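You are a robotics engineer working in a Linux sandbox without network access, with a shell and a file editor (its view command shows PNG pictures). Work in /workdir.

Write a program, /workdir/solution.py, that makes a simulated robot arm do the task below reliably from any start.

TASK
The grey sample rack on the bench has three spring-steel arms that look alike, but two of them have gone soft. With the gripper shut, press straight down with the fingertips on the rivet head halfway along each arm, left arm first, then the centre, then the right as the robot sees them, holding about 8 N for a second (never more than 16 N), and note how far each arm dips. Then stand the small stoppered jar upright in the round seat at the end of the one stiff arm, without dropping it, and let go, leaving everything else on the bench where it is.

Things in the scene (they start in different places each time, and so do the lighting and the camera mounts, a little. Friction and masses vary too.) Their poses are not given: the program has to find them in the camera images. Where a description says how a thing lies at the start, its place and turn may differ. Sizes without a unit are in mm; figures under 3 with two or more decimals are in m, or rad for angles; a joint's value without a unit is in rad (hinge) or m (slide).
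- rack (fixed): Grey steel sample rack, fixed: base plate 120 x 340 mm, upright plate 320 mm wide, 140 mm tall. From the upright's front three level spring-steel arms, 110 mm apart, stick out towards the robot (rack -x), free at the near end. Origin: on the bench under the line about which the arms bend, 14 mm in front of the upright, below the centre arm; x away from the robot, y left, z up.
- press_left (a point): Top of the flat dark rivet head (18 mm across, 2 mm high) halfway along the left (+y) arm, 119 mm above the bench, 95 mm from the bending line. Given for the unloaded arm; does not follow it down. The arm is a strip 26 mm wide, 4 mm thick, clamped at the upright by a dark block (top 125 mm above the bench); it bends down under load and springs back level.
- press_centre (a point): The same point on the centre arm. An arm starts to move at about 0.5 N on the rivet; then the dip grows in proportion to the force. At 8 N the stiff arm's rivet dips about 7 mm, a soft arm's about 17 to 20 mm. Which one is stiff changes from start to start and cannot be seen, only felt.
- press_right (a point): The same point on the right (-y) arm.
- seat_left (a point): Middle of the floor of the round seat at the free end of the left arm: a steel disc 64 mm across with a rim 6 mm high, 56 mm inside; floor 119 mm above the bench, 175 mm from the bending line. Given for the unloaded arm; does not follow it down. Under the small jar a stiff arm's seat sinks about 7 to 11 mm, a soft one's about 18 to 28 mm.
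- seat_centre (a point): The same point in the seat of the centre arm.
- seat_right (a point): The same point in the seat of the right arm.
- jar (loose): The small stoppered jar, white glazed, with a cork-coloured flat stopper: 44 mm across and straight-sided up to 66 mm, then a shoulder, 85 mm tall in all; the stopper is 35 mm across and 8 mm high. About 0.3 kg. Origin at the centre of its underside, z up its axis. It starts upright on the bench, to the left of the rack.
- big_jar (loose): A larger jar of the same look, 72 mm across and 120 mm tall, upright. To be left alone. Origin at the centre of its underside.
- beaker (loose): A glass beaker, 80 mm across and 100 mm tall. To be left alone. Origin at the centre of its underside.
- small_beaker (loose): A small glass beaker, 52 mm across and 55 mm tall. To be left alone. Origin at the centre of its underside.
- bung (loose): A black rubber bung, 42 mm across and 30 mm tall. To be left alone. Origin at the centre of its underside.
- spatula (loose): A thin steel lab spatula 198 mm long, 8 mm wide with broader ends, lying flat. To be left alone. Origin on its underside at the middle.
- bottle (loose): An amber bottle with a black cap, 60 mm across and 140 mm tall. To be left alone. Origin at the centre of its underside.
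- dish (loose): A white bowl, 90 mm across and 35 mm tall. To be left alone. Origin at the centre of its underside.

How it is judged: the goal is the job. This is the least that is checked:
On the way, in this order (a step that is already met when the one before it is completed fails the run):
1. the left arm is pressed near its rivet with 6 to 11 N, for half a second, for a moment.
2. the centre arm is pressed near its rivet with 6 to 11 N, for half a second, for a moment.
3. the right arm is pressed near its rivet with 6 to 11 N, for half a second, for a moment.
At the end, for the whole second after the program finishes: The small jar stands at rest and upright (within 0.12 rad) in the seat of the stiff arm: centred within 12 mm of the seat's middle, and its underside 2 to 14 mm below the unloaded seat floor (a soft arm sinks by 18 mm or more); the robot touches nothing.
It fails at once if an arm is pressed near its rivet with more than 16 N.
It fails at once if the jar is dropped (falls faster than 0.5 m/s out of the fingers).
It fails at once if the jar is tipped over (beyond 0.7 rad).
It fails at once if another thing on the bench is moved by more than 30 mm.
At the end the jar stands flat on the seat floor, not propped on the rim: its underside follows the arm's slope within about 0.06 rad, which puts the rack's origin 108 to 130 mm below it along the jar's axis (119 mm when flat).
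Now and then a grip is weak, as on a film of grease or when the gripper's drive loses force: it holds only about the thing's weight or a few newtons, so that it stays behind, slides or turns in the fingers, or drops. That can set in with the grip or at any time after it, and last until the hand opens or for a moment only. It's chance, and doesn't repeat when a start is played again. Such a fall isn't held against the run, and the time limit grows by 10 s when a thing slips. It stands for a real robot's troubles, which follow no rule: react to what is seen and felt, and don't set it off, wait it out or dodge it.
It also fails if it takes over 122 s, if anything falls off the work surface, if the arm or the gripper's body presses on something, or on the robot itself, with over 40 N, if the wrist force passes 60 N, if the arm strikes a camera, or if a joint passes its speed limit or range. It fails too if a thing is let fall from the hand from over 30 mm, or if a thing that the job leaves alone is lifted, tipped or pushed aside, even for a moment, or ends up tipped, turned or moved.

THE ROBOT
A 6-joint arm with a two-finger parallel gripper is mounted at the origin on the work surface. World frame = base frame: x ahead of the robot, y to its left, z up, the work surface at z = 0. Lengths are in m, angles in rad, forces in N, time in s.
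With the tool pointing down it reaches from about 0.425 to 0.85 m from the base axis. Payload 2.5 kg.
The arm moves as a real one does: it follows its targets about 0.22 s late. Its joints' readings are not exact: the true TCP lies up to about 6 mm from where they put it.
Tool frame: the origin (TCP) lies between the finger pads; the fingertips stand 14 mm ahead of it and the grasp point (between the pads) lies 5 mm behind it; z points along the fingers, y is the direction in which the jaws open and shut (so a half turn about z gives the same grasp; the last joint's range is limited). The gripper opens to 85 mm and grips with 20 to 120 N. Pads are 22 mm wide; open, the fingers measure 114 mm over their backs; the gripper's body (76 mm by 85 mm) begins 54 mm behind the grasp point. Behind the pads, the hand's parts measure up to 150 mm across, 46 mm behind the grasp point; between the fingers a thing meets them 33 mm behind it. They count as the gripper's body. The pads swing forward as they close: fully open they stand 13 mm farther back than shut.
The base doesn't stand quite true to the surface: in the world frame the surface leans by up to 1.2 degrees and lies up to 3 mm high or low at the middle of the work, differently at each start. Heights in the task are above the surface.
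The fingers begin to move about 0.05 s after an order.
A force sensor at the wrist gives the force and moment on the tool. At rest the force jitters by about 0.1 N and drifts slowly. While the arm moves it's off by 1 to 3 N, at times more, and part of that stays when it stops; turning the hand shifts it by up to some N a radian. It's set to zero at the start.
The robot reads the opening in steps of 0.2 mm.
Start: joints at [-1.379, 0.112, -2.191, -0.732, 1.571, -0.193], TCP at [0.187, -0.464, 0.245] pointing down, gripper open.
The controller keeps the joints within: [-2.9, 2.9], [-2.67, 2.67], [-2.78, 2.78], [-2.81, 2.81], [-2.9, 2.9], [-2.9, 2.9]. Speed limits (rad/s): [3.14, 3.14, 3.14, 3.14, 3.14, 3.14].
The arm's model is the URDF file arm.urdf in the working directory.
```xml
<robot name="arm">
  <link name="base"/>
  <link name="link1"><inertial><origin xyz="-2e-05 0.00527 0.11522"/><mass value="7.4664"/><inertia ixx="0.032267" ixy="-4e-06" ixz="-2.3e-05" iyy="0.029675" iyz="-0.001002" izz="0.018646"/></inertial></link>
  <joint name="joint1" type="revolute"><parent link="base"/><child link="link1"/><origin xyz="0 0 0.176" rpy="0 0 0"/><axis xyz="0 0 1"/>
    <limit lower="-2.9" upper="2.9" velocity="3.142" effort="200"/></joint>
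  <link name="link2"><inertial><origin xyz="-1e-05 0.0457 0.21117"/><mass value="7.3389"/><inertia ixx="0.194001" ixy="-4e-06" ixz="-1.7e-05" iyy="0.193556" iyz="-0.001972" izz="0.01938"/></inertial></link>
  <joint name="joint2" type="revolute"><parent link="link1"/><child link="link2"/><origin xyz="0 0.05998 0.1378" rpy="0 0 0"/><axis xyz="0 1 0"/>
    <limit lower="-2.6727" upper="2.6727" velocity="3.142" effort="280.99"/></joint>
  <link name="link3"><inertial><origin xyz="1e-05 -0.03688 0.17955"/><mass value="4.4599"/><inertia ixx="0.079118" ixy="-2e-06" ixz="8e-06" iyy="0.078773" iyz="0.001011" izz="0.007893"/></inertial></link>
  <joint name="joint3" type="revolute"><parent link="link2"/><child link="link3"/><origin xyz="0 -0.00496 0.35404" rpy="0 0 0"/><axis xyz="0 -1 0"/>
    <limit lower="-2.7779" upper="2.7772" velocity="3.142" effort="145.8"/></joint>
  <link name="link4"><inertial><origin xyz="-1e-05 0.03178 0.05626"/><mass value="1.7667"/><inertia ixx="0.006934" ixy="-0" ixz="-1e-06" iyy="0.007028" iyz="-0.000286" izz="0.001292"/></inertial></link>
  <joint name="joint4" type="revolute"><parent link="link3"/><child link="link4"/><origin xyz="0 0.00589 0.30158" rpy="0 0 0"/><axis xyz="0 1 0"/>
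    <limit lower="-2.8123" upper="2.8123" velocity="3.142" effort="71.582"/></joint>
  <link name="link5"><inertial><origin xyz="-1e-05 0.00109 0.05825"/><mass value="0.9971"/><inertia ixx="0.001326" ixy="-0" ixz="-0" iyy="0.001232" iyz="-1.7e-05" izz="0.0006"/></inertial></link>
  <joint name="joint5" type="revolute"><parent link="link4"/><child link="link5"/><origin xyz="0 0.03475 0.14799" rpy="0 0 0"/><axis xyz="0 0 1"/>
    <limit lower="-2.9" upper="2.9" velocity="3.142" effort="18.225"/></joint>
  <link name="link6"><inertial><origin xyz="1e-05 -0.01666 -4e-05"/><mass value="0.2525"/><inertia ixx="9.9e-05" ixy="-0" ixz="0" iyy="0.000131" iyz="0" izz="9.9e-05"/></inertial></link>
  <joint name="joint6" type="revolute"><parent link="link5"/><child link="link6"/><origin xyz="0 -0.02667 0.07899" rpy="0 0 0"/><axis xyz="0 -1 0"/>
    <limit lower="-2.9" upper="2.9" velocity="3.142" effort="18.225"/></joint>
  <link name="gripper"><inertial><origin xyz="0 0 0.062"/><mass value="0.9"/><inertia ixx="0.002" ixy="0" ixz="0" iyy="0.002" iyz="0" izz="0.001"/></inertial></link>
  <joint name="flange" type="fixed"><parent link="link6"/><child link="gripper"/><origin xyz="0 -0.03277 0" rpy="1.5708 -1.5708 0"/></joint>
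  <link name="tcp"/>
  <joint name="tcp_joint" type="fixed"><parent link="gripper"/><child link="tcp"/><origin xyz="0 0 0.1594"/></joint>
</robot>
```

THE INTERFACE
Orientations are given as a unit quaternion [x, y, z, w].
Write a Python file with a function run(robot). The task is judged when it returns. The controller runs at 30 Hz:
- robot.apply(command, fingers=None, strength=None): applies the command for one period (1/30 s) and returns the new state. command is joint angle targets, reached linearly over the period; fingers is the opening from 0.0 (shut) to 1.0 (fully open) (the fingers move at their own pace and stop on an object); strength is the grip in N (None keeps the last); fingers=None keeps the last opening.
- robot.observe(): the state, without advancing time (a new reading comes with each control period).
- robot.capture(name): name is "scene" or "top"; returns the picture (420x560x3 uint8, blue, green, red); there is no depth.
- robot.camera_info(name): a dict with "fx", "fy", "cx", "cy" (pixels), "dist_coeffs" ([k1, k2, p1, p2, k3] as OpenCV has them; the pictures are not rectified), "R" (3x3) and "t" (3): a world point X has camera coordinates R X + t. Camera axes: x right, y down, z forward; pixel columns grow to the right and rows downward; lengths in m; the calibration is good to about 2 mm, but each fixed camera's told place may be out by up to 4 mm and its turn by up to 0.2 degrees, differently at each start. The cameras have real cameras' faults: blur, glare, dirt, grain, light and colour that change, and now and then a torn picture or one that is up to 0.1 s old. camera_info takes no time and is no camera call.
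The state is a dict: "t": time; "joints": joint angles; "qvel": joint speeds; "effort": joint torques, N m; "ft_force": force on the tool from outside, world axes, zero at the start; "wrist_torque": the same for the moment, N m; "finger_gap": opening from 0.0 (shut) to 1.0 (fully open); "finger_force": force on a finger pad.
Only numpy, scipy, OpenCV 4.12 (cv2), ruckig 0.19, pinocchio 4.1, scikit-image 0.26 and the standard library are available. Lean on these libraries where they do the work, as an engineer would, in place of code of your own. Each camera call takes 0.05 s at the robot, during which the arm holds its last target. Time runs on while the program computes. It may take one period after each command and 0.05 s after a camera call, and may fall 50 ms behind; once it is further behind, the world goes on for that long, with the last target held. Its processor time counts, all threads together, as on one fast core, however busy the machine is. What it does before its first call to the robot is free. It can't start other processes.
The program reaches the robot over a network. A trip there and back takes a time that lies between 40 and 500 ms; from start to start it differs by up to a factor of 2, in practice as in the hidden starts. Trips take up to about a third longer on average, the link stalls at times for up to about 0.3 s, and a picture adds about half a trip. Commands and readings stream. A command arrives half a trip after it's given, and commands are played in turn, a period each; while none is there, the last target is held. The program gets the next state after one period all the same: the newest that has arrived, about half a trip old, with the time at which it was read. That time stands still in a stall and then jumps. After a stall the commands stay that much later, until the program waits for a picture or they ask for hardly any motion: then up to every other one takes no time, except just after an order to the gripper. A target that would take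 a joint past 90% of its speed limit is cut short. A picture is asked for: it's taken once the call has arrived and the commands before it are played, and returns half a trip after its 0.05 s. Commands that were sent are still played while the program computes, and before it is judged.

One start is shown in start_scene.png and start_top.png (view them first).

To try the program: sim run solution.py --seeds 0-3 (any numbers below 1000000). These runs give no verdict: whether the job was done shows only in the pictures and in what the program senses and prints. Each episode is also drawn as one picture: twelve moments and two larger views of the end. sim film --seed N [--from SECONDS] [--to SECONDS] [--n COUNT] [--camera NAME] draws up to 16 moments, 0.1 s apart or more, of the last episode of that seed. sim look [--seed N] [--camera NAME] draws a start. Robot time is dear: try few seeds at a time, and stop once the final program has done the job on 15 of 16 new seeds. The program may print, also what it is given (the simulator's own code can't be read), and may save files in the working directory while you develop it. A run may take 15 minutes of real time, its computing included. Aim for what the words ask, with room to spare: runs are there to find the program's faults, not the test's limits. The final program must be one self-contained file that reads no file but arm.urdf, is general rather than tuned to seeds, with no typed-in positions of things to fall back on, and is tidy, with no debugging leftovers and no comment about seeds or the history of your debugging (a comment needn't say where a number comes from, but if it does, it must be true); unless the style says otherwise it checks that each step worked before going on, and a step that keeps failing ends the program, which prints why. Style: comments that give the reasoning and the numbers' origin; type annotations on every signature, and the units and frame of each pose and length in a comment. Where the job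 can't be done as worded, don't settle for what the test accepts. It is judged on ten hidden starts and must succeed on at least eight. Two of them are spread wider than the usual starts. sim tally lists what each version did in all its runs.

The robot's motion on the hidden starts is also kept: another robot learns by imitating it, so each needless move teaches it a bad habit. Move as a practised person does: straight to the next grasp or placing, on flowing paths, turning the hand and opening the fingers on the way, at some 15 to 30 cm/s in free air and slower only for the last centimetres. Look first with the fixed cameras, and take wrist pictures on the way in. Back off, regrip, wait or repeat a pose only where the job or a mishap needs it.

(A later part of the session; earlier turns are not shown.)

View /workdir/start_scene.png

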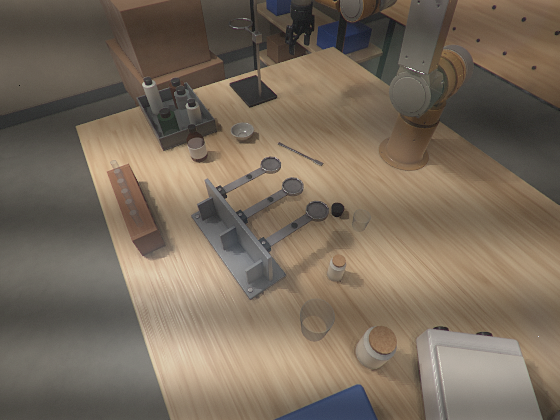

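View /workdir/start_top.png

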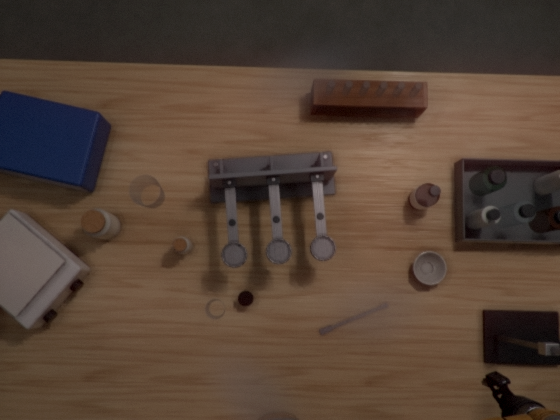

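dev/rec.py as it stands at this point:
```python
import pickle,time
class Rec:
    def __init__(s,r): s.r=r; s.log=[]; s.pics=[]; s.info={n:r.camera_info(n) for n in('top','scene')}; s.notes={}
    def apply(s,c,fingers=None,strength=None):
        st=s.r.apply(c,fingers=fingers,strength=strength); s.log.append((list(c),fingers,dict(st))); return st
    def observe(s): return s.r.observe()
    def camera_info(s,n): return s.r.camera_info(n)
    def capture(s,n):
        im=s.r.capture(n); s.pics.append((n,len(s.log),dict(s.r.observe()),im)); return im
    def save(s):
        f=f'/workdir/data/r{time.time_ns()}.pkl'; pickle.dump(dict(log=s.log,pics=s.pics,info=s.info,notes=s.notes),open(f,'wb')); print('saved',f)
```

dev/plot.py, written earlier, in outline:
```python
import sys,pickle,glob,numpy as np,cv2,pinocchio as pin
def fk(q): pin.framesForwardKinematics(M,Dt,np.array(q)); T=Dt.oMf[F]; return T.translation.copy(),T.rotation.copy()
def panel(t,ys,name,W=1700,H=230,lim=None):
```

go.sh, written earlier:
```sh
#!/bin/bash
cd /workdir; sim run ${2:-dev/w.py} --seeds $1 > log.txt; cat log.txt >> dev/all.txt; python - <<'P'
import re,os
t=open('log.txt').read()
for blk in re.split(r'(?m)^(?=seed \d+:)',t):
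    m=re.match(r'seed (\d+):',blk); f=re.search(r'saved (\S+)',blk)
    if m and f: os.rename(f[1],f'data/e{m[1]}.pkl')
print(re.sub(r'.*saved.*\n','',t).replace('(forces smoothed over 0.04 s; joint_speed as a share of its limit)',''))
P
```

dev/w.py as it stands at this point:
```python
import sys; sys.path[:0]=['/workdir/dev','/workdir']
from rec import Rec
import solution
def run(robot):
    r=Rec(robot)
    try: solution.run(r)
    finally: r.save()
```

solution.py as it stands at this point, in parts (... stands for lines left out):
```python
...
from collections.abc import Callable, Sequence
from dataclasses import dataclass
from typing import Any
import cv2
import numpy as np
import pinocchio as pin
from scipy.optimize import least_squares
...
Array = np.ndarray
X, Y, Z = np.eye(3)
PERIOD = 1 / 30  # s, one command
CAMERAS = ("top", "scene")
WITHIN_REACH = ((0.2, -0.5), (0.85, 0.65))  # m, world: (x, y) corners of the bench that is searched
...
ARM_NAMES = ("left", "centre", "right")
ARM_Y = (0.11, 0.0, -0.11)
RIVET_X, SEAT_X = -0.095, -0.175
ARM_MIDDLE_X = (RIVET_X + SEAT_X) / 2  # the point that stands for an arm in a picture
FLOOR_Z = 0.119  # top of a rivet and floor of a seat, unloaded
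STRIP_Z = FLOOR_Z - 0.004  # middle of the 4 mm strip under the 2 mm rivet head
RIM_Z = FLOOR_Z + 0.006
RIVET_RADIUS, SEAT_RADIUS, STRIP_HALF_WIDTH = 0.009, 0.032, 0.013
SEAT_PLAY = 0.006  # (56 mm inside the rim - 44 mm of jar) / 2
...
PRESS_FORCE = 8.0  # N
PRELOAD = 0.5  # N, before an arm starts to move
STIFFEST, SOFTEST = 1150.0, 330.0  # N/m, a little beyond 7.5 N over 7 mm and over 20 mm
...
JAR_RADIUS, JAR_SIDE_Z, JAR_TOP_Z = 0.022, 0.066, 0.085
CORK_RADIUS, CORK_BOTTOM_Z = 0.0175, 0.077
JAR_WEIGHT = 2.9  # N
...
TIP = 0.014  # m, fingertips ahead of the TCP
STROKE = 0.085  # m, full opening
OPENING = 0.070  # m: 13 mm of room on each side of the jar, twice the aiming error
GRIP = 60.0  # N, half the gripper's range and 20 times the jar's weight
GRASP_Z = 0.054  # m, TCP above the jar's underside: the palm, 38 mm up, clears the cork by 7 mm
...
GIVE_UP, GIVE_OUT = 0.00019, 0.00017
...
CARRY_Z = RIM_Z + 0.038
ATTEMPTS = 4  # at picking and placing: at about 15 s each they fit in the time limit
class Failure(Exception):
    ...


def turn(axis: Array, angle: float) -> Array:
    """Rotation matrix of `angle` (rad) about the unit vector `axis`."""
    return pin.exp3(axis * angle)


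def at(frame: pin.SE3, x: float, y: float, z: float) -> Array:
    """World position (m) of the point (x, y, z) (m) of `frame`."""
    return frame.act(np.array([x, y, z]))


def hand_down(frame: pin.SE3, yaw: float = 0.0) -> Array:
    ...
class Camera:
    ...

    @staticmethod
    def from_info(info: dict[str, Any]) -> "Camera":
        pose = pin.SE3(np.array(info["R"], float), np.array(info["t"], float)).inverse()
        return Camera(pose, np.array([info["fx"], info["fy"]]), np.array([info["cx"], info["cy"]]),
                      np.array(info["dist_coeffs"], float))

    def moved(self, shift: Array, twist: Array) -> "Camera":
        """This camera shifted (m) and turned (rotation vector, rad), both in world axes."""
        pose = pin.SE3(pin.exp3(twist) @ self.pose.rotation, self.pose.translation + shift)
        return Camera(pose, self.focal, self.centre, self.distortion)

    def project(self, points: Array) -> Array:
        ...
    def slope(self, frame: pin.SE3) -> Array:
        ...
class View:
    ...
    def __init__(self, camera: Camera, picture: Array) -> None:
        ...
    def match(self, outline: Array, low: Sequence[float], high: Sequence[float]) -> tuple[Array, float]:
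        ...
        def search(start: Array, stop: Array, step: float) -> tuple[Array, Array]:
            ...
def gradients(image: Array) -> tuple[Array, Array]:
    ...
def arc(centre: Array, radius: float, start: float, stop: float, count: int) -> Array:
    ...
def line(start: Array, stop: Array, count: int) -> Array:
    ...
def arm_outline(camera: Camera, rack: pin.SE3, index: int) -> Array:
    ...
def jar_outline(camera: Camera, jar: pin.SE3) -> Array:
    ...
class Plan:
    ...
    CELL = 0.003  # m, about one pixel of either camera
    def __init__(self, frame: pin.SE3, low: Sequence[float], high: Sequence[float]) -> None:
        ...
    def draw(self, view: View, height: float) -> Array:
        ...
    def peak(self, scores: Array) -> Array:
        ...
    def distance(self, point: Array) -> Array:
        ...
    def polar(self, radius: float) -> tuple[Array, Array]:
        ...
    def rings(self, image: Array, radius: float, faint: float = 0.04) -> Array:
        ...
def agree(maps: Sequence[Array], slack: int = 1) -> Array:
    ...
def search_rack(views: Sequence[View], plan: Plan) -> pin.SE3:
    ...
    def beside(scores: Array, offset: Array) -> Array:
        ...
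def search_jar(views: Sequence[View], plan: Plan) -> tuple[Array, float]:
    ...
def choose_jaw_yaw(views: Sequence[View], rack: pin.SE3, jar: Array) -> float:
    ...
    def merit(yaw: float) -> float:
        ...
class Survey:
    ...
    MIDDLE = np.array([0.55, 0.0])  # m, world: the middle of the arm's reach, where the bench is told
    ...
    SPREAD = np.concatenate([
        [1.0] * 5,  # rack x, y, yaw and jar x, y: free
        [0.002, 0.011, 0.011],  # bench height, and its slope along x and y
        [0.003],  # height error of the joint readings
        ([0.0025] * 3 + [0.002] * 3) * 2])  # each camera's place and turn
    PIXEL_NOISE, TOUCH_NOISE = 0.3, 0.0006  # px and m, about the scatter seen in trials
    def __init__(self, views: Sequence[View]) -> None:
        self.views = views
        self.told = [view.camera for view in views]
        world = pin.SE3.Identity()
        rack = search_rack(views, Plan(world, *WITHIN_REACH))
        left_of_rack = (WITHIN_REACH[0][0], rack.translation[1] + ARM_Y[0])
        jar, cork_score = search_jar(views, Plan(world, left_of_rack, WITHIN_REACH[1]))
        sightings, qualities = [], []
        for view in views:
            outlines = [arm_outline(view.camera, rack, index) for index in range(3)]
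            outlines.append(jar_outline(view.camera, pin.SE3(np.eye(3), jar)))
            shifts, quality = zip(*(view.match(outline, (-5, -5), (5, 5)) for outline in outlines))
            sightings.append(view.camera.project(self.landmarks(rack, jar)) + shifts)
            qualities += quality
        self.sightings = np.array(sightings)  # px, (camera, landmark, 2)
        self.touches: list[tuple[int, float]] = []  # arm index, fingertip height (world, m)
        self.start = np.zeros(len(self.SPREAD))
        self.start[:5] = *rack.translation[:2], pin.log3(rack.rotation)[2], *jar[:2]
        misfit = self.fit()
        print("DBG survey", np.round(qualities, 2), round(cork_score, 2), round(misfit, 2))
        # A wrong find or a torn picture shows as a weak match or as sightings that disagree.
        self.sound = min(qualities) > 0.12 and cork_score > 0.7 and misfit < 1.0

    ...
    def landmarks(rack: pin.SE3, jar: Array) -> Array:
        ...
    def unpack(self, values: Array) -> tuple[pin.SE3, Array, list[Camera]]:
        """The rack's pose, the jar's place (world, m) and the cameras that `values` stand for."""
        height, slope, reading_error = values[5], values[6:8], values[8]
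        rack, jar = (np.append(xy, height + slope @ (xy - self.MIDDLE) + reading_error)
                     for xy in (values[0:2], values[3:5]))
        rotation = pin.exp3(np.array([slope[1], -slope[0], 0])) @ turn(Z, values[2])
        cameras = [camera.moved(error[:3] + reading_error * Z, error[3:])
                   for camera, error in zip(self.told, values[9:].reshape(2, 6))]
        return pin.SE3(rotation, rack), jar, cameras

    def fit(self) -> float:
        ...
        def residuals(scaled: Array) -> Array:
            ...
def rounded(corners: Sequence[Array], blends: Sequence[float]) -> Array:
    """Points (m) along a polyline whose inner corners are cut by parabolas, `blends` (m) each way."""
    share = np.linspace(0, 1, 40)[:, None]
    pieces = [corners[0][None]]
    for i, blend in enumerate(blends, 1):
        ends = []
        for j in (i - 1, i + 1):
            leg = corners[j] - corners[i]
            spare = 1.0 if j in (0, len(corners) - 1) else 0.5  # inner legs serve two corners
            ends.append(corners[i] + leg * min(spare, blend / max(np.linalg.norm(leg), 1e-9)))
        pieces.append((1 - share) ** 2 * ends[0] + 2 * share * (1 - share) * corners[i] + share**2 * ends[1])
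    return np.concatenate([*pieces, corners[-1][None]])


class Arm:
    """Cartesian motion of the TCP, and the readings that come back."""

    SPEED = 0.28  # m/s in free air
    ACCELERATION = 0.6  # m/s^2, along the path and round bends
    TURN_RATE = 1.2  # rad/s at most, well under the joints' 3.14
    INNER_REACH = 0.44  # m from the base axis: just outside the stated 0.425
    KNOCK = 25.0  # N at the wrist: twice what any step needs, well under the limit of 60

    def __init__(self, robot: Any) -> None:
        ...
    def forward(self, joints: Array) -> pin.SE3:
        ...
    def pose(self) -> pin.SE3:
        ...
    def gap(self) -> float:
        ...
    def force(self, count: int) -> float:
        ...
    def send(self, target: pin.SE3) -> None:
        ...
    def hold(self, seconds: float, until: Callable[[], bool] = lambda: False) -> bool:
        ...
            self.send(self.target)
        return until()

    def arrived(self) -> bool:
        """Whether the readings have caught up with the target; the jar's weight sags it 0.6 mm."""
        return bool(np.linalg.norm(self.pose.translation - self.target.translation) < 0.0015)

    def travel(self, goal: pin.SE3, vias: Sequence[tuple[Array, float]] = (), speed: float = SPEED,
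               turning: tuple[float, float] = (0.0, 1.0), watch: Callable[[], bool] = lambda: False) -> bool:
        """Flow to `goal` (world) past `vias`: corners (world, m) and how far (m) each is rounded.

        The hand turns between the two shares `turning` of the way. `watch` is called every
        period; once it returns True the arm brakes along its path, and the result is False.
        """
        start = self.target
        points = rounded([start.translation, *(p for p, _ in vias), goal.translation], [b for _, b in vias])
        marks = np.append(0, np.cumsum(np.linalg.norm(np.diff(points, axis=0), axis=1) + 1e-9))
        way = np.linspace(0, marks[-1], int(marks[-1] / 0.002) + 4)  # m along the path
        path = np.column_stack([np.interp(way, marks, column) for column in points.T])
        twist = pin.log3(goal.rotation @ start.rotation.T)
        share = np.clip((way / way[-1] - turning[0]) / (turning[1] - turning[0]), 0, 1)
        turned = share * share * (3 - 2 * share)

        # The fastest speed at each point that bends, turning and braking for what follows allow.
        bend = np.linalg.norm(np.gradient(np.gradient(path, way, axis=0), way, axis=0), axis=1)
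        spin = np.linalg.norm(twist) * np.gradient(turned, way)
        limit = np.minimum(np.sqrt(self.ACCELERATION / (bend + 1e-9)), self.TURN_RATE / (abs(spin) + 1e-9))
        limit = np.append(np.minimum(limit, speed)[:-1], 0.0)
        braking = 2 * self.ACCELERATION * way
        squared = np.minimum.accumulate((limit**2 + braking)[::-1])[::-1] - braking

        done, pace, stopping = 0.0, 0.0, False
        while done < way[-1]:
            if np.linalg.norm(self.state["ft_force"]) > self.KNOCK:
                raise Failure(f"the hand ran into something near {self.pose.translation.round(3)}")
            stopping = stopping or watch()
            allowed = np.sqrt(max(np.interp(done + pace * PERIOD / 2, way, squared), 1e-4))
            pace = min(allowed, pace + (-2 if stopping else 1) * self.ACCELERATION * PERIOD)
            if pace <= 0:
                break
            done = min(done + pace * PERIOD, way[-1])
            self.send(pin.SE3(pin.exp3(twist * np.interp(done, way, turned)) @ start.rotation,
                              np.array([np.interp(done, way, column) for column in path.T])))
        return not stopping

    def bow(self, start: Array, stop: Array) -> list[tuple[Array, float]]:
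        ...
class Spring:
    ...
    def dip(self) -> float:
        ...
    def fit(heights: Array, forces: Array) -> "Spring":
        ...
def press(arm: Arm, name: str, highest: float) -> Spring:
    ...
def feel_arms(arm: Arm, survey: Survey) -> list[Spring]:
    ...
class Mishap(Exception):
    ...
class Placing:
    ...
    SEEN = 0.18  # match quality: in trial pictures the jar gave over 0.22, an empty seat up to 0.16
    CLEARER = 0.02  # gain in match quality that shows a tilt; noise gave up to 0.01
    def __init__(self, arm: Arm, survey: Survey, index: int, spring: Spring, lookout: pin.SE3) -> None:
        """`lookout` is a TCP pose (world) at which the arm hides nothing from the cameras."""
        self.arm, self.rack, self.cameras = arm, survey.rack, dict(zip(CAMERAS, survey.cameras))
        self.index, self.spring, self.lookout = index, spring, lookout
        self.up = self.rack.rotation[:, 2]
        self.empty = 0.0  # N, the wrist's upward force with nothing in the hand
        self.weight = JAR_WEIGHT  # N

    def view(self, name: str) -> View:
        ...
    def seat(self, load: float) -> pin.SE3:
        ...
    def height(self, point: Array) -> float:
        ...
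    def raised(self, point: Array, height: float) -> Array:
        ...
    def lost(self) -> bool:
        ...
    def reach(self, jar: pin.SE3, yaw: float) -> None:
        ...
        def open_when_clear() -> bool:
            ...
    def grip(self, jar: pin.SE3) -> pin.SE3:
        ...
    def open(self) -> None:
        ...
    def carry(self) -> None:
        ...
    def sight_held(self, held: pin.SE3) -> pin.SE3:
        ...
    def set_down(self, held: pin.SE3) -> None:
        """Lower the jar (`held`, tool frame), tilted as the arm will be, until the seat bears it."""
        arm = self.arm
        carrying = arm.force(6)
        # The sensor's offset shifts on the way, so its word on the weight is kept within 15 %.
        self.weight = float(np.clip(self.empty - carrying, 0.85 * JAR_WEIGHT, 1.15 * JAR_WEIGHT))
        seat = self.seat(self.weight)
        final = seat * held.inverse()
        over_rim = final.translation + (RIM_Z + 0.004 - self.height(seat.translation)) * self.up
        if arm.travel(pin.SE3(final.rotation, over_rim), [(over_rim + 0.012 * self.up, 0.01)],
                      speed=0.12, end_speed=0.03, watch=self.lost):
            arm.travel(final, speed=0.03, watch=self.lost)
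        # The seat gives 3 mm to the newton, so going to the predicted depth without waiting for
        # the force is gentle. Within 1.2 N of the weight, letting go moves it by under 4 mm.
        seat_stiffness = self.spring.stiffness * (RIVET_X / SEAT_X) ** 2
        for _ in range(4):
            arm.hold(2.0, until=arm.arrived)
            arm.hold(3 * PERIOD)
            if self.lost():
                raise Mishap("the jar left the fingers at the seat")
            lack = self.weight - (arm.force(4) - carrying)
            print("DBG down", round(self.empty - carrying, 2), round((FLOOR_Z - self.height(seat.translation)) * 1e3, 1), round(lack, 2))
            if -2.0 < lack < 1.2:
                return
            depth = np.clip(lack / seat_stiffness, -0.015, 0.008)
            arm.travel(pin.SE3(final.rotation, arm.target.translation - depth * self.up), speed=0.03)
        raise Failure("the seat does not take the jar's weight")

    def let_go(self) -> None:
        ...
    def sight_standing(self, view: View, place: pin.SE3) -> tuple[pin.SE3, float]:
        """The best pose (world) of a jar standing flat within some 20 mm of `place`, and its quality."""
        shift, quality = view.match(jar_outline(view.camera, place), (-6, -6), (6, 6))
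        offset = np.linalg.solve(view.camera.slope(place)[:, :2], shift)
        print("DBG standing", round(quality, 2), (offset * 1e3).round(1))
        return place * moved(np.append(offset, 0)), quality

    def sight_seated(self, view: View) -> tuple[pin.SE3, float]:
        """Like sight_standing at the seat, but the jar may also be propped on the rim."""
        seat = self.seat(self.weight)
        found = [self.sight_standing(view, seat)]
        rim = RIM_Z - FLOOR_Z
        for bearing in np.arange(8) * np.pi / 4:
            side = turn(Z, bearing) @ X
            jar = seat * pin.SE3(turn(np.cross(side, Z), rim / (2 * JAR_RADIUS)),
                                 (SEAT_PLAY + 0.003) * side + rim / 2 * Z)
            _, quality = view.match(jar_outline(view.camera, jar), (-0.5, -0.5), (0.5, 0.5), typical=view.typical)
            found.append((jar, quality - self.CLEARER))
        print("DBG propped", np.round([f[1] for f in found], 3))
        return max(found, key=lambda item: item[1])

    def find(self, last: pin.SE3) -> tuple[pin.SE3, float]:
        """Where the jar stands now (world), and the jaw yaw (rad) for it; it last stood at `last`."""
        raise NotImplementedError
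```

```bash
cd /workdir; python - <<'E'
s=open('solution.py').read()
def rep(a,b):
    global s
    assert s.count(a)==1,a
    s=s.replace(a,b)
a=s.index("    def sight_seated(")
s=s[:a]+'''    def sight_seated(self, view: View) -> tuple[pin.SE3, float]:
        """Like sight_standing at the seat, but the jar may also be propped on the rim."""
        seat, rim = self.seat(self.weight), RIM_Z - FLOOR_Z
        found = [self.sight_standing(view, seat)]
        for bearing in np.arange(8) * np.pi / 4:
            side = turn(Z, bearing) @ X
            jar = seat * pin.SE3(turn(np.cross(side, Z), rim / (2 * JAR_RADIUS)),
                                 (SEAT_PLAY + 0.003) * side + rim / 2 * Z)
            shift, quality = view.match(jar_outline(view.camera, jar), (-6, -6), (6, 6))
            if np.linalg.norm(shift) < 1.2:  # px, about 4 mm: half the way to the next bearing
                found.append((jar, quality - self.CLEARER))
        print("DBG propped", np.round([f[1] for f in found], 3))
        return max(found, key=lambda item: item[1])

    def find(self, last: pin.SE3) -> pin.SE3:
        """Where the jar stands now (world), given where it `last` stood."""
        view = self.view("scene")
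        jar, quality = max(self.sight_seated(view), self.sight_standing(view, last), key=lambda item: item[1])
        if quality > self.SEEN:
            return jar

        print("The jar is not in sight; moving the arm aside to look for it.")
        self.arm.travel(self.lookout, self.arm.bow(self.arm.target.translation, self.lookout.translation))
        self.arm.hold(2.0, until=self.arm.arrived)
        seat = self.seat(self.weight)
        bench = pin.SE3(self.rack.rotation, self.raised(np.zeros(3), 0.0))
        for _ in range(2):
            top, scene = self.views = [self.view(name) for name in CAMERAS]
            place, cork_score = search_jar(self.views, Plan(seat, (-0.05, -0.05), (0.05, 0.05)))
            if cork_score > 1.0:
                return self.sight_standing(top, pin.SE3(seat.rotation, place))[0]
            place, cork_score = search_jar(self.views, Plan(bench, *WITHIN_REACH))
            jar, quality = self.sight_standing(scene, pin.SE3(bench.rotation, place))
            print("DBG search", place.round(3), round(cork_score, 2))
            if cork_score > 1.0 and quality > self.SEEN:
                x, y, _ = self.rack.actInv(jar.translation)
                if x > SEAT_X - 0.075 and abs(y) < ARM_Y[0] + 0.075:  # the hand needs 75 mm of room
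                    raise Failure("the jar has come to stand under the rack, out of the hand's reach")
                return jar
        raise Failure("the jar is not standing upright anywhere in sight")

    def run(self, jar: pin.SE3) -> None:
        """Seat the jar that stands at `jar` (world), trying again after a mishap."""
        for _ in range(ATTEMPTS):
            on_bench = self.height(jar.translation) < FLOOR_Z / 2
            try:
                self.reach(jar, choose_jaw_yaw(self.views, self.rack, jar.translation) if on_bench else 0.0)
                held = self.grip(jar)
                self.carry()
                self.set_down(self.sight_held(held))
            except Mishap as mishap:
                print(f"Mishap: {mishap}.")
            self.let_go()
            jar = self.find(jar)
            in_seat = self.seat(self.weight).actInv(jar)
            off_centre = np.linalg.norm(in_seat.translation)
            # The picture is good to about 2 mm; a propped jar leans by 0.14 rad.
            if off_centre < SEAT_PLAY + 0.002 and np.linalg.norm(pin.log3(in_seat.rotation)) < 0.06:
                print(f"The jar stands in its seat, about {off_centre * 1000:.0f} mm from the middle.")
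                return
            print("The jar is not flat in its seat.")
        raise Failure(f"the jar is not seated after {ATTEMPTS} tries")


def look(robot: Any) -> Survey:
    """Find the rack and the jar, with fresh pictures if the first ones do not add up."""
    for _ in range(4):
        survey = Survey([View(Camera.from_info(robot.camera_info(name)), robot.capture(name)) for name in CAMERAS])
        if survey.sound:
            return survey
    raise Failure("the rack and the jar were not found in the pictures")


def run(robot: Any) -> None:
    """Do the whole task, or print why it was given up."""
    try:
        arm = Arm(robot)
        lookout = arm.target
        survey = look(robot)
        springs = feel_arms(arm, survey)
        stiff, next_stiffest, _ = np.argsort([spring.dip for spring in springs])
        if springs[next_stiffest].dip < 1.4 * springs[stiff].dip:  # over twice as much is expected
            raise Failure("no arm is clearly stiffer than the others")
        print(f"The {ARM_NAMES[stiff]} arm is the stiff one.")
        robot.notes.update(survey=(survey.rack, survey.jar, [c.pose for c in survey.cameras]), stiff=stiff, springs=[vars(s) for s in springs])  # DBG
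        Placing(arm, survey, int(stiff), springs[stiff], lookout).run(pin.SE3(survey.rack.rotation, survey.jar))
    except Failure as failure:
        print(f"Stopped: {failure}.")
'''
rep('''        self.index, self.spring, self.lookout = index, spring, lookout
''','''        self.index, self.spring, self.lookout = index, spring, lookout
        self.views = survey.views  # the newest pair of pictures with the arm out of the way
''')
rep('''        if arm.travel(pin.SE3(final.rotation, over_rim), [(over_rim + 0.012 * self.up, 0.01)],
                      speed=0.12, end_speed=0.03, watch=self.lost):
            arm.travel(final, speed=0.03, watch=self.lost)
''','''        arm.travel(final, [(over_rim + 0.01 * self.up, 0.01)], turning=(0.0, 0.6), watch=self.lost,
                   gently=float(np.linalg.norm(over_rim - final.translation)))
''')
rep("arm.target.translation - depth * self.up), speed=0.03)","arm.target.translation - depth * self.up), gently=abs(depth))")
rep("vias: Sequence[tuple[Array, float]] = (), speed: float = SPEED,","vias: Sequence[tuple[Array, float]] = (), gently: float = 0.0,")
rep('''        The hand turns between the two shares `turning` of the way. `watch` is called every
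        period; once it returns True the arm brakes along its path, and the result is False.''','''        The last `gently` (m) are taken slowly. The hand turns between the two shares `turning` of
        the way. `watch` is called every period; once it returns True the arm brakes along its
        path, and the result is False.''')
rep('''        limit = np.append(np.minimum(limit, speed)[:-1], 0.0)
''','''        limit = np.minimum(limit, np.where(way < way[-1] - gently, self.SPEED, self.GENTLE_SPEED))
        limit[-1] = 0.0
''')
rep("    SPEED = 0.28  # m/s in free air\n","    SPEED, GENTLE_SPEED = 0.28, 0.03  # m/s, in free air and when about to touch\n")
rep('''def at(frame''','''def moved(offset: Array) -> pin.SE3:
    """A pure translation by `offset` (m)."""
    return pin.SE3(np.eye(3), offset)


def at(frame''')
rep("def moved(self, shift","def corrected(self, shift"); rep("camera.moved(","camera.corrected(")
rep("pin.SE3(np.eye(3), jar)","moved(jar)")
open('solution.py','w').write(s)
E
cat > dev/w.py <<'E'
import sys; sys.path[:0]=['/workdir/dev','/workdir']
from rec import Rec
import solution as S, numpy as np, pinocchio as pin
def audit(P):
    """independent check from the top camera, with the arm moved away"""
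    a=P.arm; side=a.target.translation.copy(); side[1]+=.2 if side[1]<0 else -.2; side[2]+=.02
    a.travel(pin.SE3(a.target.rotation,side)); a.hold(.3); top=P.view('top')
    sh=np.mean([top.match(S.arm_outline(top.camera,P.rack,i),(-3,-3),(3,3))[0] for i in range(3)],0)
    print('AUDIT top:',end=' '); P.sight_standing(top,P.seat(P.weight))
def run(robot):
    r=Rec(robot); orig=S.Placing.run
    def both(self,jar): orig(self,jar); audit(self)
    S.Placing.run=both
    try: S.run(r)
    finally: S.Placing.run=orig; r.save()
E
dev/go.sh 4-7; python dev/plot.py data/e4.pkl
```

View /workdir/pics/a.png

```text
seed 4: ran (49.82 s, 0.34 s of it while the program computed)
  peaks : {'wrist_N': 14.56, 'joint_speed': 0.3}
  printed:
    DBG survey [0.26 0.29 0.27 0.27 0.38 0.37 0.31 0.24] 1.55 0.32
    DBG press 8.23 [-3.5  1.5  8.5] 0.17 -6.2
    The left arm dips 7.7 mm under 8 N.
    DBG press 8.07 [0.2 3.1 8.4] 0.25 -3.0
    The centre arm dips 16.7 mm under 8 N.
    DBG press 8.14 [4.  0.5 8.4] 0.26 -3.2
    The right arm dips 18.5 mm under 8 N.
    The left arm is the stiff one.
    DBG grip 41.9 64.3 -0.35
    DBG held 0.22 0.0 [1.92 0.  ] [-4.8  2.5 -0.4] [3.5, 11.8] [ 0.1  0.  55.8]
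    DBG down 2.12 7.6 0.37
    DBG standing 0.26 [1.4 1.7]
    DBG propped [0.258 0.236 0.249 0.242 0.215 0.259 0.232 0.227]
    DBG standing 0.03 [ 4.7 24.6]
    The jar is not flat in its seat.
    DBG grip 42.1 60.4 0.27
    DBG held 0.2 0.0 [1.67 1.  ] [-2.3  4.2 -1. ] [6.9, 11.3] [-0.2  0.  54.7]
    DBG down 2.69 8.4 -1.2
    DBG standing 0.27 [1.4 4.3]
    DBG propped [0.268 0.24  0.279 0.241]
    DBG standing 0.3 [1.6 3.7]
    The jar is not flat in its seat.
    DBG grip 42.1 60.1 0.18
    DBG held 0.2 0.36 [ 4.   -4.33] [-5.9  1.7 25.1] [28.4, 13.8] [-0.2  0.  54.7]
    DBG down 2.94 9.3 -10.71
    DBG down 2.94 9.3 -6.28
    DBG down 2.94 9.3 -1.25
    DBG standing 0.08 [18.4  5.9]
    DBG propped [0.081 0.061]
    DBG standing 0.14 [17.9  3.8]
    The jar is not in sight; moving the arm aside to look for it.
    DBG standing 0.1 [24.7 16.6]
    DBG search [ 0.563 -0.404  0.005] 0.71
    DBG standing 0.1 [-3.3 -5.8]
    DBG search [ 0.485 -0.172  0.005] 0.72
    Stopped: the jar is not standing upright anywhere in sight.
seed 5: ran (30.64 s, 0.17 s of it while the program computed)
  peaks : {'wrist_N': 8.97, 'joint_speed': 0.29}
  printed:
    DBG survey [0.27 0.28 0.27 0.2  0.35 0.33 0.31 0.25] 1.6 0.32
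    DBG press 7.81 [1.8 0.7 7.9] 0.09 -7.8
    The left arm dips 15.9 mm under 8 N.
    DBG press 7.92 [-0.8  1.3  8.1] 0.15 -4.0
    The centre arm dips 7.2 mm under 8 N.
    DBG press 8.0 [3.2 2.6 8.2] 0.2 -3.9
    The right arm dips 17.7 mm under 8 N.
    The centre arm is the stiff one.
    DBG grip 41.9 65.1 -0.29
    DBG held 0.22 0.0 [0.75 0.42] [-1.4  1.6 -0.4] [1.0, 9.4] [ 0.4  0.  55.3]
    DBG down 3.02 8.9 0.67
    DBG standing 0.22 [0.8 0.4]
    DBG propped [0.225 0.215]
    DBG standing 0.05 [-16.4  -8.1]
    The jar stands in its seat, about 1 mm from the middle.
    AUDIT top: DBG standing 0.21 [ 0.9 -1. ]
seed 6: ran (36.36 s, 0.32 s of it while the program computed)
  peaks : {'wrist_N': 9.89, 'joint_speed': 0.45}
  printed:
    DBG survey [0.27 0.27 0.26 0.23 0.34 0.31 0.32 0.21] 1.37 0.43
    DBG press 7.88 [-1.5 -1.9  8. ] 0.13 -5.9
    The left arm dips 7.3 mm under 8 N.
    DBG press 8.14 [1.8 0.2 8.3] 0.21 -3.2
    The centre arm dips 16.7 mm under 8 N.
    DBG press 7.99 [1.9 0.6 8.1] -0.04 -2.2
    The right arm dips 14.7 mm under 8 N.
    The left arm is the stiff one.
    DBG grip 41.9 65.0 -0.56
    DBG held 0.19 0.36 [ 1.5  -4.17] [ 2.9 -4.7 25.4] [21.0, 17.6] [ 0.6  0.  55.4]
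    DBG down 2.49 7.3 -10.82
    DBG down 2.49 7.3 -6.74
    DBG down 2.49 7.3 -1.23
    DBG standing 0.12 [4.7 5.1]
    DBG propped [0.124]
    DBG standing 0.04 [-7.7  6.4]
    The jar is not in sight; moving the arm aside to look for it.
    DBG standing 0.16 [-13.3 -15.2]
    DBG search [ 0.713 -0.555  0.002] 0.86
    DBG standing 0.14 [ 1.1 -6. ]
    DBG search [ 0.716 -0.558  0.002] 0.83
    Stopped: the jar is not standing upright anywhere in sight.
seed 7: ran (29.71 s, 0.17 s of it while the program computed)
  peaks : {'wrist_N': 9.05, 'joint_speed': 0.3}
  printed:
    DBG survey [0.28 0.28 0.27 0.28 0.38 0.36 0.36 0.31] 1.42 0.43
    DBG press 7.99 [ 4.6 -0.1  8.1] 0.1 -5.4
    The left arm dips 16.0 mm under 8 N.
    DBG press 7.75 [1.4 0.5 7.7] -0.02 -3.7
    The centre arm dips 16.2 mm under 8 N.
    DBG press 7.88 [-2.1  0.3  7.8] -0.13 -4.2
    The right arm dips 7.7 mm under 8 N.
    The right arm is the stiff one.
    DBG grip 41.9 65.7 -0.46
    DBG held 0.26 0.0 [ 1.33 -0.33] [-3.8  0.9 -0.1] [1.2, 10.2] [ 0.7  0.  55.7]
    DBG down 2.38 7.7 1.14
    DBG standing 0.32 [1.9 4.6]
    DBG propped [0.318]
    DBG standing 0.04 [ 6.8 -3.1]
    The jar stands in its seat, about 5 mm from the middle.
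    AUDIT top: DBG standing 0.21 [-1.4  2.1]
seed 4 drawn, picture: /workdir/pics/film_30_4.png
seed 5 drawn, picture: /workdir/pics/film_30_5.png
seed 6 drawn, picture: /workdir/pics/film_30_6.png
seed 7 drawn, picture: /workdir/pics/film_30_7.png
4 run
```

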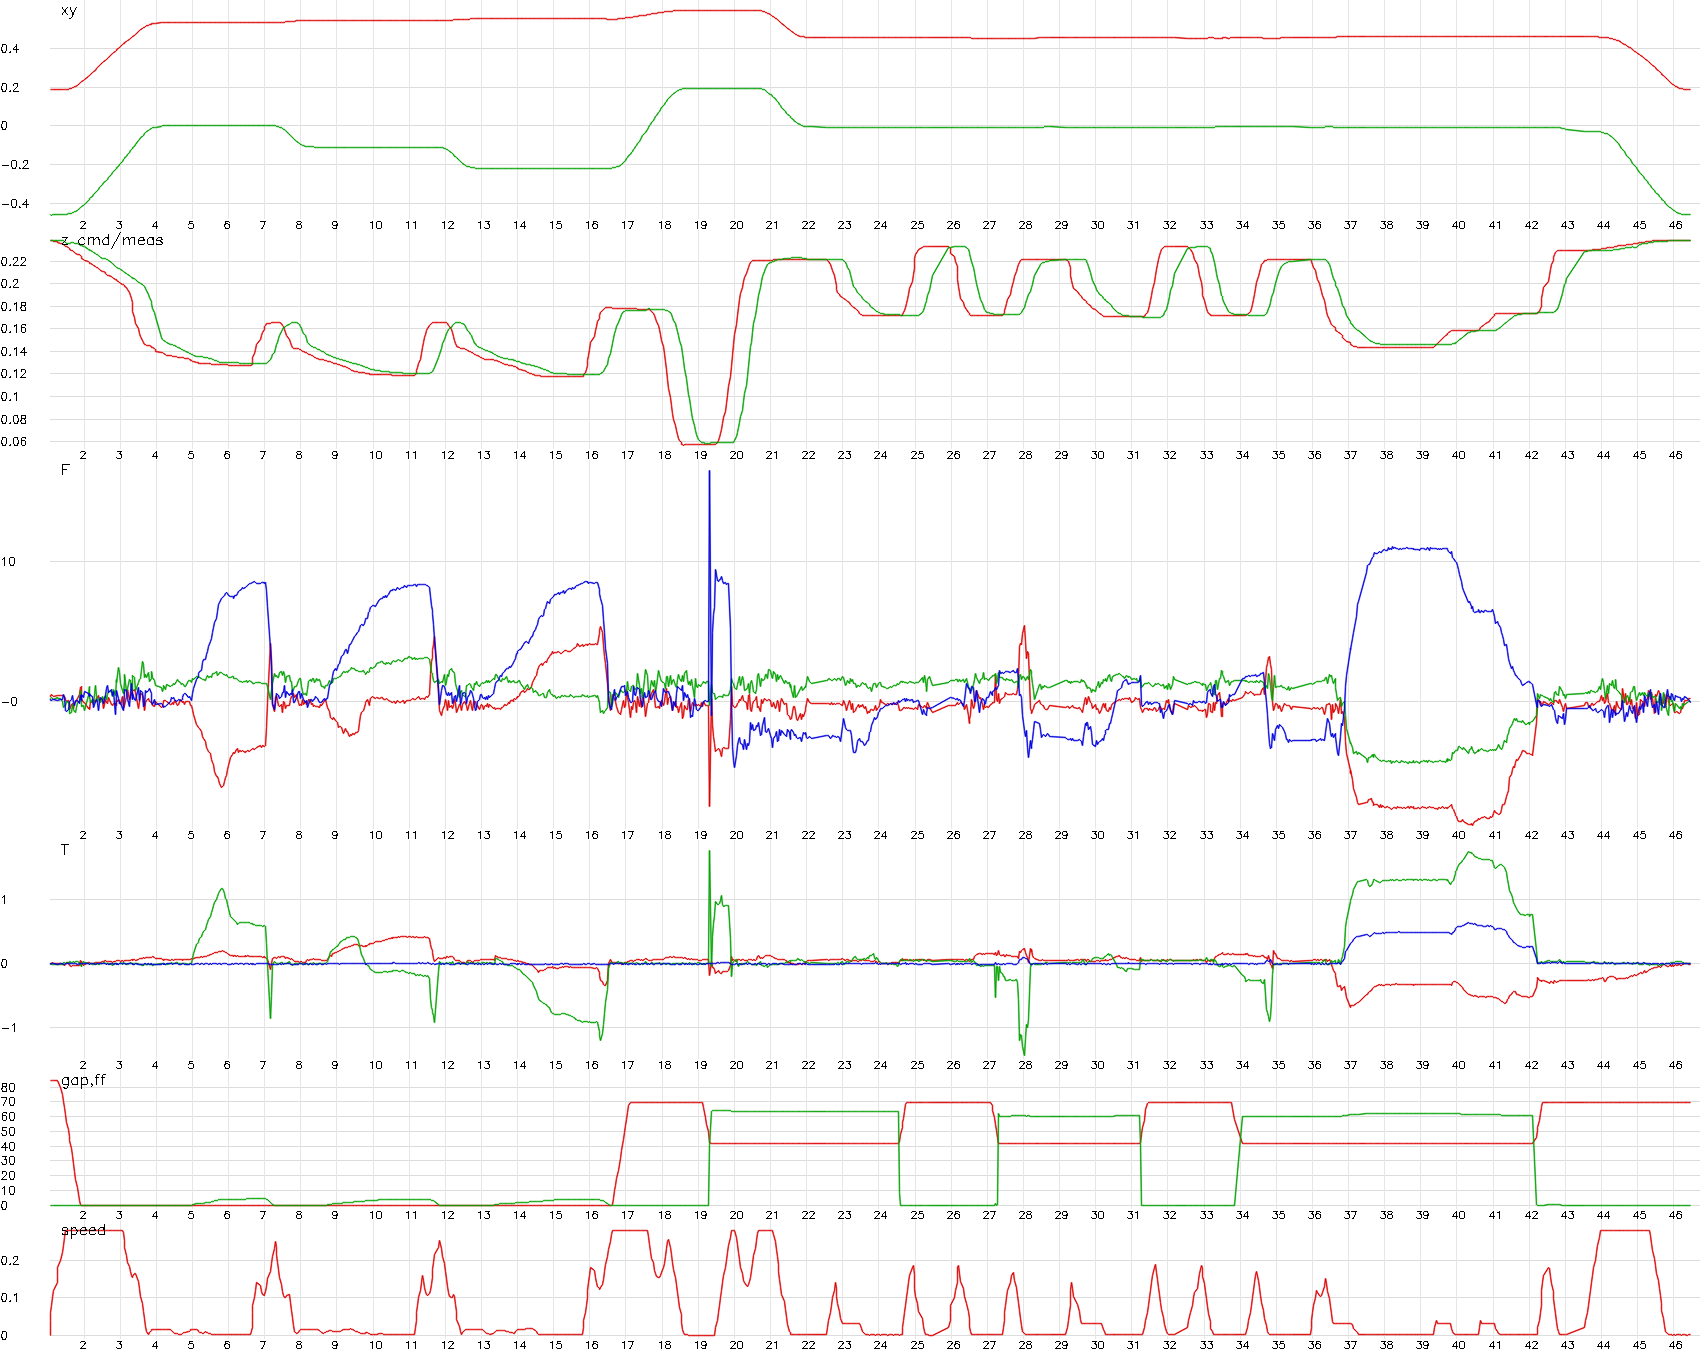

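```bash
cd /workdir; cat > dev/t7.py <<'E'
import sys,time,pickle; sys.path[:0]=['/workdir/dev','/workdir']
from solution import *; from plot import fk
T=[]
for s,ks in((4,(2,3,4,5,6,7)),(6,(2,3)),(5,(2,3)),(7,(2,3))):
    d=pickle.load(open(f'data/e{s}.pkl','rb')); rack,jar,cp=d['notes']['survey']; cam=Camera.from_info(d['info']['scene']); cam.pose=cp[1]
    u=cam.project(at(rack,SEAT_X,ARM_Y[d['notes']['stiff']],.2)).astype(int)
    for k in ks:
        big=cv2.resize(d['pics'][k][3],None,fx=7,fy=7,interpolation=cv2.INTER_CUBIC)
        T.append(big[(u[1]-30)*7:(u[1]+40)*7,(u[0]-30)*7:(u[0]+30)*7])
cv2.imwrite('pics/a.png',np.vstack([np.hstack(T[i:i+4]) for i in(0,4,8)]))
E
python dev/t7.py
```

View /workdir/pics/a.png

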